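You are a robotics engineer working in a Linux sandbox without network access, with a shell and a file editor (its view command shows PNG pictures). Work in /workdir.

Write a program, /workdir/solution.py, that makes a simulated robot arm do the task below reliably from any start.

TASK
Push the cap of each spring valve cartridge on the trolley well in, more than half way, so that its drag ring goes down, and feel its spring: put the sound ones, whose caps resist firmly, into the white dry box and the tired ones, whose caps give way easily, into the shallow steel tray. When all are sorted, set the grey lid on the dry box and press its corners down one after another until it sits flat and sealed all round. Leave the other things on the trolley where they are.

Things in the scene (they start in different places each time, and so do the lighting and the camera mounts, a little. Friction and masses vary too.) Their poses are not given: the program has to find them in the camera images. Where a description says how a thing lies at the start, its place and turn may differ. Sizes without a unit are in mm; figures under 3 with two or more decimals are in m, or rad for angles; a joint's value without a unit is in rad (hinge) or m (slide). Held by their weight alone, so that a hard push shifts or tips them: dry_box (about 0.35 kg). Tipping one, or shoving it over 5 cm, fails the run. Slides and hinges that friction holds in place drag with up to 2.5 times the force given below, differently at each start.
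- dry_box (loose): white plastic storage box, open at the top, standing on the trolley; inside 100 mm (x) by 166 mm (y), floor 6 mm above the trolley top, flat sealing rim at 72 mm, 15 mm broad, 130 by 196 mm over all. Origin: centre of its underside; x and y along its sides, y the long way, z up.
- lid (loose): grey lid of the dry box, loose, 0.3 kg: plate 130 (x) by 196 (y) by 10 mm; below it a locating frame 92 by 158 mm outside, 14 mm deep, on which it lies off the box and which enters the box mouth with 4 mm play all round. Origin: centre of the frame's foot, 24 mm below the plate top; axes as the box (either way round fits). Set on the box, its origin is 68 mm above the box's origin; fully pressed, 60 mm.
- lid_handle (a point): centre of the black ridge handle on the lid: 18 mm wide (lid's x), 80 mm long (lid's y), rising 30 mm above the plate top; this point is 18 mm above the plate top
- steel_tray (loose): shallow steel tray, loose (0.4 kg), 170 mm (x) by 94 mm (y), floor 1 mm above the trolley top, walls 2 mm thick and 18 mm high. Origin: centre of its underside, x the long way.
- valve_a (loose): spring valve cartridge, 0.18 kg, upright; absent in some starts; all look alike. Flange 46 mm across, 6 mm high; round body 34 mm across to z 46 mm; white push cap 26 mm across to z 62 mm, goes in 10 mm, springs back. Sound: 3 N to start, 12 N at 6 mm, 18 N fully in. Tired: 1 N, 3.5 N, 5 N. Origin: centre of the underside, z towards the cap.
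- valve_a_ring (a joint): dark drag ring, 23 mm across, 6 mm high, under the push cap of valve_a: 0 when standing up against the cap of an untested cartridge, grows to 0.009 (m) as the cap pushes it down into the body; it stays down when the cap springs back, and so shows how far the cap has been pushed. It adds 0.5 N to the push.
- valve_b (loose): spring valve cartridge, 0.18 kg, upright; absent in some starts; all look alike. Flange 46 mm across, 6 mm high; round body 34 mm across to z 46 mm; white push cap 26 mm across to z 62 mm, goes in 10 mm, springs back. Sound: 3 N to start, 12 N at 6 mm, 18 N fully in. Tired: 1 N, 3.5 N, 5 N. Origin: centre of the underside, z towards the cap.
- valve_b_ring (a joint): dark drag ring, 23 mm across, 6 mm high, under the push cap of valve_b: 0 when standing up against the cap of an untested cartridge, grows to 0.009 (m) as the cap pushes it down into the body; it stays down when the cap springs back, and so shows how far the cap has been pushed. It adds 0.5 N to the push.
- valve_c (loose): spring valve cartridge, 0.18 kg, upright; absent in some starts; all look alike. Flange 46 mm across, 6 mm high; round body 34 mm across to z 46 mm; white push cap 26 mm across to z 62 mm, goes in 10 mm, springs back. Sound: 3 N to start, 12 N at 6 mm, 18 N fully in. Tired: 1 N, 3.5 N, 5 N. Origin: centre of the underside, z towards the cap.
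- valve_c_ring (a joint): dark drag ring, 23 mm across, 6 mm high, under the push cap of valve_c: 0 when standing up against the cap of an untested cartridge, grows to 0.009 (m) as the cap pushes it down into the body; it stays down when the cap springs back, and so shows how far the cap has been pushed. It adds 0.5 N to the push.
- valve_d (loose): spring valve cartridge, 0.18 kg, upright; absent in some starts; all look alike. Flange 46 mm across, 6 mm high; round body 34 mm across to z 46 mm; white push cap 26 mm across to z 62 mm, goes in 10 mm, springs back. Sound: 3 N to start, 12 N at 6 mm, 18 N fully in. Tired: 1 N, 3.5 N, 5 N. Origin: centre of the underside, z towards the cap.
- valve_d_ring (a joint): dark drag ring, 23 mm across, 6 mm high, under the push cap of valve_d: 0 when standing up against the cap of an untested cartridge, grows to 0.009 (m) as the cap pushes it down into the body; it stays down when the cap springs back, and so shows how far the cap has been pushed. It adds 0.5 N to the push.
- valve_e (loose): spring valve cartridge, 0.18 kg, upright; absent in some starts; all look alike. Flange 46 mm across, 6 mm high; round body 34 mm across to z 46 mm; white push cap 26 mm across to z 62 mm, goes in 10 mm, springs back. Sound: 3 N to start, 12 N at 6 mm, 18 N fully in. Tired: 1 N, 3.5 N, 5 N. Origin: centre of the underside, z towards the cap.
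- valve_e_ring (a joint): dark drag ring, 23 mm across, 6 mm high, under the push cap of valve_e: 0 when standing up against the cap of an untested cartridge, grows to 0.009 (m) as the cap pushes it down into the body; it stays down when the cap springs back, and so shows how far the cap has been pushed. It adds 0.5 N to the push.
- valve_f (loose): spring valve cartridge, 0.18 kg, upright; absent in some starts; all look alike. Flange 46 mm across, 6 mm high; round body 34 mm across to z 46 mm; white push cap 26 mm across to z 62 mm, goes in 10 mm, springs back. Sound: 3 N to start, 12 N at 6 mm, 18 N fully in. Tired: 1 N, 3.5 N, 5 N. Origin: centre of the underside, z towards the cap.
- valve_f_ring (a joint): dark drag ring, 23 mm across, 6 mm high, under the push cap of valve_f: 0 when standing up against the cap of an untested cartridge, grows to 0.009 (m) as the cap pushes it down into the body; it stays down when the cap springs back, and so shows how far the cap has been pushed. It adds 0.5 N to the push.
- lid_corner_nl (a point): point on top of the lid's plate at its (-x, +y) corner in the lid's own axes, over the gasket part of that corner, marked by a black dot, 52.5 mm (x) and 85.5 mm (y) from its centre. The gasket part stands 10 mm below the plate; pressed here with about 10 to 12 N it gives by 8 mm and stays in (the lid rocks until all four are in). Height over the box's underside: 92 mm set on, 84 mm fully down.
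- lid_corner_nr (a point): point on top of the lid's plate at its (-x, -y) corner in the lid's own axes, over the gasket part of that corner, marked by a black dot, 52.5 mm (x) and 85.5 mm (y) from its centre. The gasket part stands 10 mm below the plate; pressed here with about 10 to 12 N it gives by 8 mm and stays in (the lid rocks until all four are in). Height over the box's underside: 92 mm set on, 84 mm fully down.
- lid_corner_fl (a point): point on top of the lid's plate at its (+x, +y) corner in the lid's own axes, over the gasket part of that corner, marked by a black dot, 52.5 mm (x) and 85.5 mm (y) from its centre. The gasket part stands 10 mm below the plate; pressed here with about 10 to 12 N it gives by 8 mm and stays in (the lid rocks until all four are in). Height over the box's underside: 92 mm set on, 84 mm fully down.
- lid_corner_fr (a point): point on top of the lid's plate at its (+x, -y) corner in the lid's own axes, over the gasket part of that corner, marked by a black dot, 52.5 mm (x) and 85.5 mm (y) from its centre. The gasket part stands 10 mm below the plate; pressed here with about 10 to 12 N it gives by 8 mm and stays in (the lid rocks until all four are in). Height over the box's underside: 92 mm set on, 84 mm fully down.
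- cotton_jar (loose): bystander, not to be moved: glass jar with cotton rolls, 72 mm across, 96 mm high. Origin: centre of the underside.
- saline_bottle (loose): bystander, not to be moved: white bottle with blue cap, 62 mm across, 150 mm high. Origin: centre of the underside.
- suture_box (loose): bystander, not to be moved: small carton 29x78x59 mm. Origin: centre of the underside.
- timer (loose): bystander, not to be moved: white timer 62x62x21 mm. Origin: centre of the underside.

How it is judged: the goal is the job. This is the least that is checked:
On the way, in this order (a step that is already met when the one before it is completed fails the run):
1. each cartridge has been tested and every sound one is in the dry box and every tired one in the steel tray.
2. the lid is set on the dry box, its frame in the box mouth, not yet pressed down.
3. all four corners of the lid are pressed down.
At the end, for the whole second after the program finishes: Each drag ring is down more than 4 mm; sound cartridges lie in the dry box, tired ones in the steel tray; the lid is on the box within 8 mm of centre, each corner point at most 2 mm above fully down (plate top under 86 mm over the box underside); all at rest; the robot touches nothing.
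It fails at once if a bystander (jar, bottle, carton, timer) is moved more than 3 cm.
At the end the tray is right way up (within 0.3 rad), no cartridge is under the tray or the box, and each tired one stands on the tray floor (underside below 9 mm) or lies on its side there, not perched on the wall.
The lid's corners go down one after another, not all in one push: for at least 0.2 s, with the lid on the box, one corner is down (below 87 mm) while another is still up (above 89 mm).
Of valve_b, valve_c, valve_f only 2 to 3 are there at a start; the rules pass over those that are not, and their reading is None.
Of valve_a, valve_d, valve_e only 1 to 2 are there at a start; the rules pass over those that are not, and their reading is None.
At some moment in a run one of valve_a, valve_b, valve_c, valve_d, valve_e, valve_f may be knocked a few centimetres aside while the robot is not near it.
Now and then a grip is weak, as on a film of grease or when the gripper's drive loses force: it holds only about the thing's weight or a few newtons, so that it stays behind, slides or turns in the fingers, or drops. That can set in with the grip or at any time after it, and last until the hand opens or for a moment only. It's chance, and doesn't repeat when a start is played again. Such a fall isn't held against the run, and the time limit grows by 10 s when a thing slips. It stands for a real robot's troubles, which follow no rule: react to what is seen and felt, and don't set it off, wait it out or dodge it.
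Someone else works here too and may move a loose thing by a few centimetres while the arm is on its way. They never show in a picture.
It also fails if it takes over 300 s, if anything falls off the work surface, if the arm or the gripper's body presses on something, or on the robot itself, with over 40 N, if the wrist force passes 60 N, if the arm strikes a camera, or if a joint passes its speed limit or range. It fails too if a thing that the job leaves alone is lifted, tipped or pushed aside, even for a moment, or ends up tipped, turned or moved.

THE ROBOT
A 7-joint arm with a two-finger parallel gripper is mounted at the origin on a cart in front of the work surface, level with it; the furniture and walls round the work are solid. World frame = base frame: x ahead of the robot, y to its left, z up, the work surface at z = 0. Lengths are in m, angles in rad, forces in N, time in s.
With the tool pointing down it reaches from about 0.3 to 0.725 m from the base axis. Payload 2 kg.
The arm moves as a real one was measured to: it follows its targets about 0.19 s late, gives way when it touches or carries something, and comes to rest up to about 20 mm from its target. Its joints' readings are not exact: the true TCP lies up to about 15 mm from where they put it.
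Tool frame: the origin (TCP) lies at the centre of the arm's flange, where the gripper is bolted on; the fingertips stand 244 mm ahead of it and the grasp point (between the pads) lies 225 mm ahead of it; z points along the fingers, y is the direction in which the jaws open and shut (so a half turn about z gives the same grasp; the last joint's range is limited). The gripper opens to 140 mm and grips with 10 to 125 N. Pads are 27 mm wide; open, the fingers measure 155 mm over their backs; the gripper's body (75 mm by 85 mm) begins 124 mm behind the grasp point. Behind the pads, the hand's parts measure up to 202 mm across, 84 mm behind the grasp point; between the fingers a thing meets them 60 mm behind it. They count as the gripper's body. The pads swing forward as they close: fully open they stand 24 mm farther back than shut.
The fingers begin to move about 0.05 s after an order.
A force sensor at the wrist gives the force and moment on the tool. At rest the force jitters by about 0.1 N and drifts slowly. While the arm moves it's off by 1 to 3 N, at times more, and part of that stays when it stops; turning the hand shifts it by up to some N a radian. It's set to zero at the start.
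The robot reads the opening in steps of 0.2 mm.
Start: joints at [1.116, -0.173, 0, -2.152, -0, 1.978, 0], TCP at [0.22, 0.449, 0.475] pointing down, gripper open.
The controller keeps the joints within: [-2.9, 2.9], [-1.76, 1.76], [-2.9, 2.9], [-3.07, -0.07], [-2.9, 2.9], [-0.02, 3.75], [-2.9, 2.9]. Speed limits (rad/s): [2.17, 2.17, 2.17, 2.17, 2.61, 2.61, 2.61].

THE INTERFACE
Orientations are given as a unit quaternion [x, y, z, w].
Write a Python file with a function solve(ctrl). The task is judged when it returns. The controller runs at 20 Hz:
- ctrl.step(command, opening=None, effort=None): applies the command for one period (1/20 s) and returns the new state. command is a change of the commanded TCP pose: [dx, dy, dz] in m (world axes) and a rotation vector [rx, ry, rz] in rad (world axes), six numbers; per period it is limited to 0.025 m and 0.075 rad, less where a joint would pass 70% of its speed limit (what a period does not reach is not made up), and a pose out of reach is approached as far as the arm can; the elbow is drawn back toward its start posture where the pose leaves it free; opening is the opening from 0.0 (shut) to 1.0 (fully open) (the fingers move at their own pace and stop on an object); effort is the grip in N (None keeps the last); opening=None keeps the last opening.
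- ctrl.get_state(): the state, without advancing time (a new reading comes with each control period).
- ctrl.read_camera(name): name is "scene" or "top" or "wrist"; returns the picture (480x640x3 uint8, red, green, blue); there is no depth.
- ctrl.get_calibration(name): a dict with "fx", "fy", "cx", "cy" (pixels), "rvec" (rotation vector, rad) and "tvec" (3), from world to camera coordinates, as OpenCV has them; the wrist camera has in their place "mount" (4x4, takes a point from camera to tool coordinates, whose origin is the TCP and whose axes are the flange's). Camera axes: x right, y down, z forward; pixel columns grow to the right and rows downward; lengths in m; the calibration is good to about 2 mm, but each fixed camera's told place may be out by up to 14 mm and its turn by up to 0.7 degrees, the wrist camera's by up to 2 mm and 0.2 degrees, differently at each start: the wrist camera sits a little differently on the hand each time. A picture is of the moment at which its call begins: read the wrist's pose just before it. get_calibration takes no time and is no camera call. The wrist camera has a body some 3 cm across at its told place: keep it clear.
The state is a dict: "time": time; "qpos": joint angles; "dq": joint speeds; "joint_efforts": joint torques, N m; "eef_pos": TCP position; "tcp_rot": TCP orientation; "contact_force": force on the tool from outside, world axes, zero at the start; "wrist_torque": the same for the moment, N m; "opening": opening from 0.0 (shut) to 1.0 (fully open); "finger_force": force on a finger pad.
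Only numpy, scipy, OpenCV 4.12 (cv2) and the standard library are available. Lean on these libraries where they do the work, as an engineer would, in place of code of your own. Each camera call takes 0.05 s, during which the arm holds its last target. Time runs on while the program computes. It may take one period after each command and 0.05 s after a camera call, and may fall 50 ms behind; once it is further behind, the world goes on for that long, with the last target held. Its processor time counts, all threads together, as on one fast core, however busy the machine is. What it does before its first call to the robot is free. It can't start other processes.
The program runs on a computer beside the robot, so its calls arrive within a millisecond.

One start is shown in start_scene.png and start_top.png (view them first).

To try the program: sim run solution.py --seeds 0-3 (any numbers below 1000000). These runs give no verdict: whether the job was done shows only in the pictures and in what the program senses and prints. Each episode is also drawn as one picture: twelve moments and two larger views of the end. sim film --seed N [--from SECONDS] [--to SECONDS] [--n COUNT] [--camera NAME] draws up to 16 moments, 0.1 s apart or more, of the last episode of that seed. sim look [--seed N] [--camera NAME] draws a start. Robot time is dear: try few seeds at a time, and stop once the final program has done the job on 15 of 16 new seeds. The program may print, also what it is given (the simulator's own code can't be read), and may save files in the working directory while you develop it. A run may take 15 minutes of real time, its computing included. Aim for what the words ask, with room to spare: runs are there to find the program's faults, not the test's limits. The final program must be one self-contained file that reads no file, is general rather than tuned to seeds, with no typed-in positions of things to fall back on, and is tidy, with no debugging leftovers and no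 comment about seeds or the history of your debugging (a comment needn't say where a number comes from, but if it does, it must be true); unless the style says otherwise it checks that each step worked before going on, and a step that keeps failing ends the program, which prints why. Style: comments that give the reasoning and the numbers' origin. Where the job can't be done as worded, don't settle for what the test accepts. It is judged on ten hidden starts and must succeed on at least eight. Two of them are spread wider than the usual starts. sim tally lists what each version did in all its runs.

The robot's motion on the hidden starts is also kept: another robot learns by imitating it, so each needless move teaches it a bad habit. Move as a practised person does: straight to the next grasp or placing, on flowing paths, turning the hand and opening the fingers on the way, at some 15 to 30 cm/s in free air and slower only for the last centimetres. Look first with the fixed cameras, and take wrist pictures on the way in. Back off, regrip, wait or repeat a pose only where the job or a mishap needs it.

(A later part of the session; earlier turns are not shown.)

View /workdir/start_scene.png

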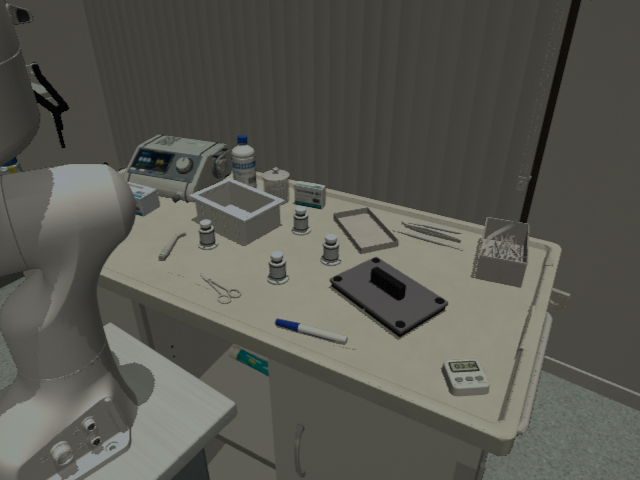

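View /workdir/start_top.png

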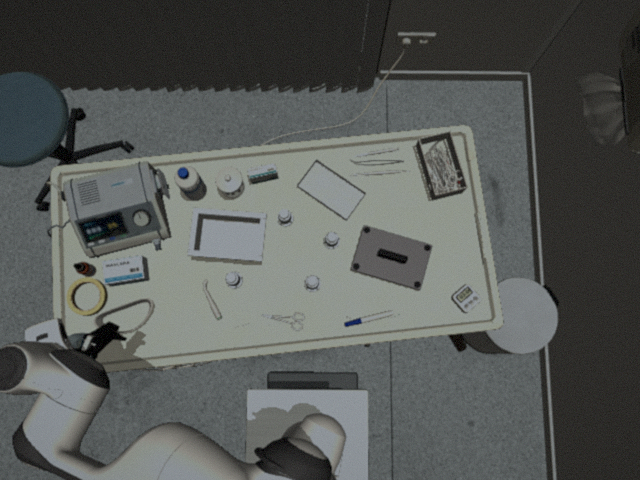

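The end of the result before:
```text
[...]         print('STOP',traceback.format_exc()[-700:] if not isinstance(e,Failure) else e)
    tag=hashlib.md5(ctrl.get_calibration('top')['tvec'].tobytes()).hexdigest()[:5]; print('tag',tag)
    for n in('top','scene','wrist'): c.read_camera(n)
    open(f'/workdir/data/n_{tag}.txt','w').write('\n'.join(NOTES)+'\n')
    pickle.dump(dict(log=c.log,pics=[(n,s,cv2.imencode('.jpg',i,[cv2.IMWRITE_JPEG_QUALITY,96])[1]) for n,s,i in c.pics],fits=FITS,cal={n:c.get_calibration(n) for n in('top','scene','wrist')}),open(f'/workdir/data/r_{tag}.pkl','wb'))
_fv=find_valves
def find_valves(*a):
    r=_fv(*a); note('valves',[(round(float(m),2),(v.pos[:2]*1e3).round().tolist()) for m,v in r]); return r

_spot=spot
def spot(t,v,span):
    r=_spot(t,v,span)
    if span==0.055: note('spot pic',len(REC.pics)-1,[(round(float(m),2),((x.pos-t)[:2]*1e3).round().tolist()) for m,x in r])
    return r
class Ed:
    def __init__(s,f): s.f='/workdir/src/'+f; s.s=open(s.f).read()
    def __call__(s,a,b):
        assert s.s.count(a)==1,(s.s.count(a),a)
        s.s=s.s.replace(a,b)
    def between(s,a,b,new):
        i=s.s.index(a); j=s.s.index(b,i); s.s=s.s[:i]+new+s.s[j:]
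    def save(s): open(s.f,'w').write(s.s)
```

```bash
cd /workdir; sed -n 278,630p src/c_job.py
```

```bash
cd /workdir; ls -t data/n_*.txt | head -14 | while read f; do echo $f; grep ' push \[' $f | cut -c1-420; done
```

```text
        liking = 0.03 * np.abs(along) - 0.08 * np.abs(side) - 0.002 * np.linalg.norm(spots - self.arm.tip, axis=1)
        body = self.held.to_world(VALVE.corners)
        body = cv2.convexHull((body[:, :2] - self.held_foot()[:2]).astype(np.float32))[:, 0]
        body = np.vstack([body, body / 2])
        points = np.vstack([hand_outline(self.release_opening()), np.c_[body, np.full(len(body), -self.hang())]])
        usual = self.work_yaw if in_box else self.arm.yaw
        # A lying cartridge takes 62 of the box's 166 mm, which leaves less to spare.
        crowded = self.held.lying or any(valve.lying for valve in container.contents)
        wanted = (0.003 if crowded else 0.008) if in_box else 0.016
        best = (-np.inf,)
        for yaw in usable_yaws(usual + np.array([0, 1, -1, 2, -2, 3, -3]) * np.pi / 6, container.pos):
            rooms = self.room(spots, spots[0, 2] + self.hang(), yaw, points, None)
            merits = np.minimum(rooms, wanted) + liking - 0.006 * abs(yaw - usual)
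            i = merits.argmax()
            if merits[i] > best[0]:
                best = merits[i], slots[i], yaw, container.yaw, rooms[i]
            if rooms[i] > 0.7 * wanted:
                break
        return best[1:]

    def release_opening(self):
        return (LENGTH if self.held_width > 0.04 else BODY) + RELEASE_ROOM

    def held_foot(self):
        """The point of the held thing, in tool axes, that is to come down on its place."""
        return np.r_[(middle(self.held) if self.held.lying else self.held.pos)[:2], self.held.top]

    def hang(self):
        """How far the held thing reaches below the fingertips (tool z points down)."""
        return self.held.top - FINGERS if self.held else 0.0

    def placing(self, place, yaw):
        """The reference that brings the held thing's foot to a place."""
        return np.r_[place - rot_z(yaw) @ DOWN @ (self.held_foot() - [0, 0, FINGERS]), yaw]

    def safe_heights(self, path):
        """For each point of a path, the fingertip height at which hand and load pass clear."""
        # (reach from the tool's axis, height over the fingertips) of the fingers and the links.
        profile = [(self.arm.gap / 2 + 0.02, 0), (self.arm.gap / 2 + 0.052, 0.055)]
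        if self.held:
            # The extra 10 mm is for a thing that has slid down in the fingers.
            profile.append((np.linalg.norm(self.held.shape.half) + 0.01, -self.hang() - 0.01))
        # A load goes straight up at first: if it stays behind, it is not dragged over.
        heights = np.full(len(path), self.level + (self.hang() + 0.03 if self.held else 0))
        for thing in self.things():
            if thing is not self.lid or not self.holding(LID):
                distances, top = thing.distance(path), thing.top
                for reach, height in profile:
                    heights = np.maximum(heights, np.where(distances < reach, top - height, -1))
        return heights + MARGIN + (self.level_doubt - 0.003)

    # ---- moving

    def tick(self, law=lambda: np.zeros(4)):
        self.arm.tick(law)
        if self.arm.time > 295:
            raise Failure('the time is up')
        if self.held:
            self.mind_grip()

    def mind_grip(self):
        """Notice a failing grip by the fingers' gap and force."""
        arm = self.arm
        if arm.gap < 0.011:
            raise Mishap('it slipped from the fingers')
        if arm.squeeze < 0.7 * GRIP_FORCE and not self.slipped:
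            print(f'{arm.time:.1f} s: the grip is weak; gripping harder')
            arm.effort, self.slipped = 2 * GRIP_FORCE, True
        if self.holding(VALVE) and not self.held.lying and arm.gap < self.held_width - 0.005:
            # The body has slid out and the fingers have caught the cap, 46 to 62 mm up.
            print(f'{arm.time:.1f} s: the cartridge now hangs by its cap')
            self.held.pos[2], self.held_width, self.slipped = FINGERS + 0.056, arm.gap, True

    def travel(self, goal, look=lambda: None, safe_heights=None):
        """Go in one arc over whatever is in the way to above `goal()`, which `look` may
        correct meanwhile. Returns lined up and still moving, so that a descent can flow on."""
        arm, safe_heights = self.arm, safe_heights or self.safe_heights
        start_height, since_look, patience = arm.ref[2], 2, 20
        arch = min(0.02, 0.06 * way_length(goal() - arm.ref))
        while True:
            target = goal()
            way = np.linalg.norm(target[:2] - arm.ref[:2])
            shares = np.linspace(0, 1, int(way / 0.008) + 2)
            heights = safe_heights(arm.ref[:2] + shares[:, None] * (target - arm.ref)[:2])
            clear = max(heights.max(), target[2])
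            # Sideways only as far as the present height is safe (give or take half the margin).
            blocked = heights > arm.ref[2] + MARGIN / 2
            free = way * shares[max(blocked.argmax() - 1, 0)] if blocked.any() else 1.0

            def law():
                rise = min(max(arch, start_height - clear), 0.35 * way_length(target - arm.ref))
                return arm.towards(np.r_[target[:2], clear + rise, target[3]], braking_speed(free, SPEED))

            if way_length(target - arm.ref) < 0.003 and arm.ref[2] > clear - MARGIN / 2:
                patience -= 1
                if arm.stray < 0.004 or patience == 0:
                    if since_look >= 2:
                        look()
                    return
            self.tick(law)
            since_look += 1
            if since_look >= 5:
                since_look = 0
                look()

    def move(self, goal, within=0.002):
        while np.abs(goal - self.arm.ref)[:3].max() > within:
            self.tick(lambda: self.arm.towards(goal))

    def pause(self, seconds):
        goal = self.arm.ref.copy()
        for _ in range(round(seconds / PERIOD)):
            self.tick(lambda: self.arm.towards(goal))

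    def lower(self, goal, overrun=0.0, aim=0.004):
        """Go down to `goal()`, or if contact is expected, creep up to `overrun` further. The last
        12 mm wait until the hand is within `aim` of its line. Returns whether the hand met
        something; it then stays there without pressing."""
        arm = self.arm
        rest, arrived, patience = np.median(arm.forces, 0)[2], 0, 25
        while arrived < 4:
            target = goal()
            above = arm.ref[2] - target[2]
            creeping = overrun and arm.tip[2] - target[2] < 0.012
            # Braking and the sensor's error while moving read up to 4 N, hence two thresholds.
            if arm.force[2] - rest > (3.5 if creeping else 7):
                arm.ref, arm.velocity = np.r_[arm.ref[:2], arm.tip[2], arm.ref[3]], np.zeros(4)
                arm.refs = [arm.ref] * len(arm.refs)
                return True
            speed = max(0.04, braking_speed(max(above, 0), 0.18)) if overrun else 0.18
            depth = overrun
            if overrun and 0.008 < above < 0.016 and patience and np.linalg.norm(arm.tip[:2] - target[:2]) > aim:
                depth, patience = -0.010, patience - 1
            self.tick(lambda: arm.towards(target - [0, 0, depth, 0], vertical=speed))
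            arrived += above + overrun < 0.004
        return False

    def push(self, spot, limit, done):
        """Press straight down on a spot with shut fingers until `done(heights, forces)` or the
        force limit. Returns the fingertip heights and the forces."""
        arm = self.arm
        arm.opening = 0
        arm.start_feeling()
        trace = np.array([[arm.tip[2], 0]])
        while trace[-1, 1] < limit and not done(*trace.T) and arm.tip[2] > spot[2] - 0.025 - self.level_doubt:
            # The arm is a spring of about 0.5 N/mm, so 80 mm/s builds up 40 N/s. It lags
            # 0.19 s, so the last newtons before the limit are taken more slowly.
            above = arm.ref[2] - spot[2] - self.level_doubt
            speed = max(0.06, braking_speed(max(above, 0), 0.18))
            if trace[-1, 1] > 2.5:
                speed = np.clip(0.006 * (limit - trace[-1, 1]), 0.04, 0.085)
            if arm.gap > 0.03 and above < 0.002:
                speed = 0  # the fingers must be shut before they arrive
            self.tick(lambda: arm.towards(np.r_[spot[:2], -1, spot[3]], vertical=speed))
            trace = np.vstack([trace, [arm.tip[2], arm.felt[2]]])
        arm.velocity = np.zeros(4)
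        return trace.T

    def ease_off(self, height, until):
        """Take the force off by making for a height; go on once the fingertips are at `until`."""
        arm = self.arm
        goal = np.r_[arm.ref[:2], height, arm.ref[3]]
        for _ in range(30):
            self.tick(lambda: arm.towards(goal))
            if arm.felt[2] < 3:
                arm.rest_force = None
            if arm.tip[2] > until and arm.ref[2] > until:
                break
        arm.rest_force = None

    def grip(self, thing, widths, weight):
        """Close the fingers on a thing, and check by their gap that they have it."""
        arm = self.arm
        arm.opening, arm.effort, gaps = 0, GRIP_FORCE, [1, arm.gap]
        goal = arm.ref.copy()
        while len(gaps) < 5 or abs(gaps[-1] - gaps[-2]) > 0.5 * MM:
            self.tick(lambda: arm.towards(goal))
            gaps.append(arm.gap)
        if not widths[0] < arm.gap < widths[1]:
            raise Mishap(f'the fingers closed to {arm.gap / MM:.0f} mm')
        self.held, self.held_width, arm.load = thing.relative_to(arm.hand()), arm.gap, weight
        self.slipped = False

    def release(self, opening):
        self.arm.opening, self.arm.effort, self.arm.load, self.held = opening, GRIP_FORCE, 0.0, None
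        goal = self.arm.ref.copy()
        for _ in range(12):
            self.tick(lambda: self.arm.towards(goal))
            if self.arm.gap > opening - 0.006:
                break

    def break_off(self, opening):
        """After a mishap: stop where the hand is, and let go. Returns where the mishap was."""
        arm = self.arm
        place = arm.tip
        arm.ref, arm.velocity = np.r_[arm.tip[:2], max(arm.tip[2], arm.ref[2]), arm.ref[3]], np.zeros(4)
        self.release(max(opening, arm.opening))
        return place

    def find_again(self, thing, finder, place):
        """Look for a lost thing with the wrist camera: from just above a place, then from higher
        up, then over the rest of the work. Returns whether it is found."""
        arm = self.arm
        others = [t for t in [self.box] + self.valves() if t is not thing]
        # Open fingers hide the sides of the picture and shut ones its middle, so they take turns.
        stands = [(place, 0.15, 0.12, 0.11), (place, 0.24, 0.24, 0)]
        if thing.seen > 0:
            stands += [(t.pos, 0.24, 0.24, 0.11) for t in (thing, self.box, self.tray, self.lid)]
        for place, height, span, opening in stands:
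            def look():
                if arm.tip[2] > self.level + 0.1:
                    arm.opening = opening

            self.travel(lambda: np.r_[place[:2], self.level + height, arm.ref[3]], look)
            arm.opening = opening
            self.pause(0.4)
            for _, found in finder(self.wrist_view(), arm.tip, span, self.level + 0.002, others[:1]):
                if all(np.linalg.norm(middle(found) - middle(t)) > 0.03 for t in others if t.shape is thing.shape):
                    thing.move_to(found)
                    # It may still be rocking or rolling; and a second picture confirms it.
                    for _ in range(30):
                        before, thing.evidence = thing.pos, 0.0
                        self.pause(0.1)
                        if not self.track(thing, self.wrist_view(), tilt=0.02):
                            break
                        if np.linalg.norm(thing.pos[:2] - before[:2]) < 0.002:
                            return True
        return False

    # ---- cartridges

    def sort_all(self):
        while self.waiting:
            self.sort(min(self.waiting, key=lambda valve: np.linalg.norm(valve.pos - self.arm.tip)))

    def sort(self, valve):
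        """Test a cartridge and put it where it belongs, putting mishaps right on the way."""
        for _ in range(TRIES):
            try:
                yaw = self.approach(valve)
                if not valve.home:
                    self.test(valve, yaw)
                    self.check_contents(valve.home)
                if valve.home is self.box and self.box.distance(valve.pos) > 0 and self.in_the_way():
                    self.make_room()
                    continue
                self.pick(valve, yaw)
                if self.place(valve):
                    return
                self.put_back(valve, yaw)
                continue
            except Mishap as mishap:
                print(f'{self.arm.time:.1f} s: cartridge: {mishap}')
            if self.account_for(valve, self.break_off(BODY + RELEASE_ROOM)):
                return
        raise Failure('a cartridge could not be sorted')

    def account_for(self, valve, place):
        """Find a cartridge that went astray near a place. Returns whether there is no more to
        be done with it."""
        arm = self.arm
        valve.evidence, before, found = 0.0, valve.pos, False
        if np.linalg.norm((valve.pos - place)[:2]) < 0.06:
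            # Most often it simply stands where it was last known to be.
            self.travel(lambda: np.r_[before[:2], self.level + 0.09, arm.ref[3]])
            found = self.track(valve, self.wrist_view(), least=0.38, tilt=0.05)
        found = found or self.find_again(valve, find_fallen_valves, place)
        if found and valve.inverted:
            self.tip_over(valve)
            found = self.find_again(valve, find_fallen_valves, arm.tip) and not valve.inverted
        for group in (self.waiting, self.box.contents, self.tray.contents):
            if valve in group:
                group.remove(valve)
        if not found:
            if valve.seen > 0:
                raise Failure('a cartridge is lost')
            print('what the fixed cameras took for a cartridge is not there')
            return True
        neighbours = [other for other in self.valves() if np.linalg.norm(other.pos - valve.pos) < 0.07]
        if np.linalg.norm((valve.pos - before)[:2]) > 0.03 and any(n.home is not valve.home for n in neighbours):
            valve.home = None  # it may have changed places with its neighbour: test it again
        done = valve.home is not None and self.belongs(valve)
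        print(f'{arm.time:.1f} s: found it {"lying" if valve.lying else "upright"}' + ', in its place' * int(done))
        (valve.home.contents if done else self.waiting).append(valve)
        return done

    def tip_over(self, valve):
        """A cartridge has landed on its cap: nudge its flange towards the most free room."""
        arm = self.arm
        ways = [rot_z(angle)[:, 0] for angle in np.arange(12) * np.pi / 6]
        others = [thing for thing in self.things() if thing is not valve]
        way = max(ways, key=lambda way: min(abs(thing.distance(valve.pos + reach * way))
                                            for thing in others for reach in (-0.04, 0.06)))
        yaw = nearest_yaw(np.arctan2(way[1], way[0]), arm.ref[3], valve.pos)
        start = np.r_[valve.pos - 0.045 * way - [0, 0, 0.012], yaw]
        arm.opening = 0
        self.travel(lambda: start)
        self.lower(lambda: start)
        # This shifts the flange by 30 mm, which takes its weight well past the cap's edge, 13 mm out.
        end = start + np.r_[0.038 * way, 0]
        while np.linalg.norm(end - arm.ref) > 0.002:
            self.tick(lambda: arm.towards(end, across=0.05))
        self.pause(0.3)

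    def in_the_way(self):
        """If a knock has left no room in the box for a third cartridge, the one that is to blame."""
        box = self.box
        if len(box.contents) != 2:
            return None
        first, second = sorted((box.to_own(valve.to_world(VALVE.corners))[:, 1] for valve in box.contents), key=min)
        ends = first.min() + 0.083, 0.083 - second.max()
        if max(*ends, second.min() - first.max()) > 0.048 or max(ends) < 0.013:
            return None
        return min(box.contents, key=lambda valve: abs(box.to_own(middle(valve))[1]))

    def make_room(self):
        """Move the cartridge that is in the way back to its end of the box."""
        print(f'{self.arm.time:.1f} s: making room in the box')
        valve = self.in_the_way()
        self.box.contents.remove(valve)
        self.waiting.append(valve)
        self.sort(valve)

    def put_back(self, valve, yaw):
        """Set the held cartridge down where it was taken from, to free the hand."""
        goal = np.r_[self.grip_point(valve), yaw]
        self.travel(lambda: goal)
        self.lower(lambda: goal, overrun=0.014)
        self.release(self.release_opening())
        self.waiting.append(valve)

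    def check_tray(self):
        """A knock can throw a cartridge against the tray's low wall, or over it."""
        for valve in self.check_contents(self.tray):
            print(f'{self.arm.time:.1f} s: a cartridge does not show in the tray; looking closer')
            self.arm.opening = BODY + GRIP_ROOM
            self.account_for(valve, valve.pos)
            self.sort_all()

    def approach(self, valve):
        """Come over a cartridge, seeing it between the fingers. Returns the hand's yaw."""
        arm = self.arm
        yaw = self.grip_yaw(valve)
        arm.opening = grip_span(valve, yaw) + GRIP_ROOM

        def look():
            nonlocal yaw
            if np.linalg.norm(valve.pos[:2] - arm.tip[:2]) < 0.2:
                view = self.wrist_view()
                self.track(valve, view)
                for other in self.waiting:
                    if other is not valve and self.registered and np.linalg.norm(other.pos - valve.pos) < 0.1:
                        self.track(other, view)
```

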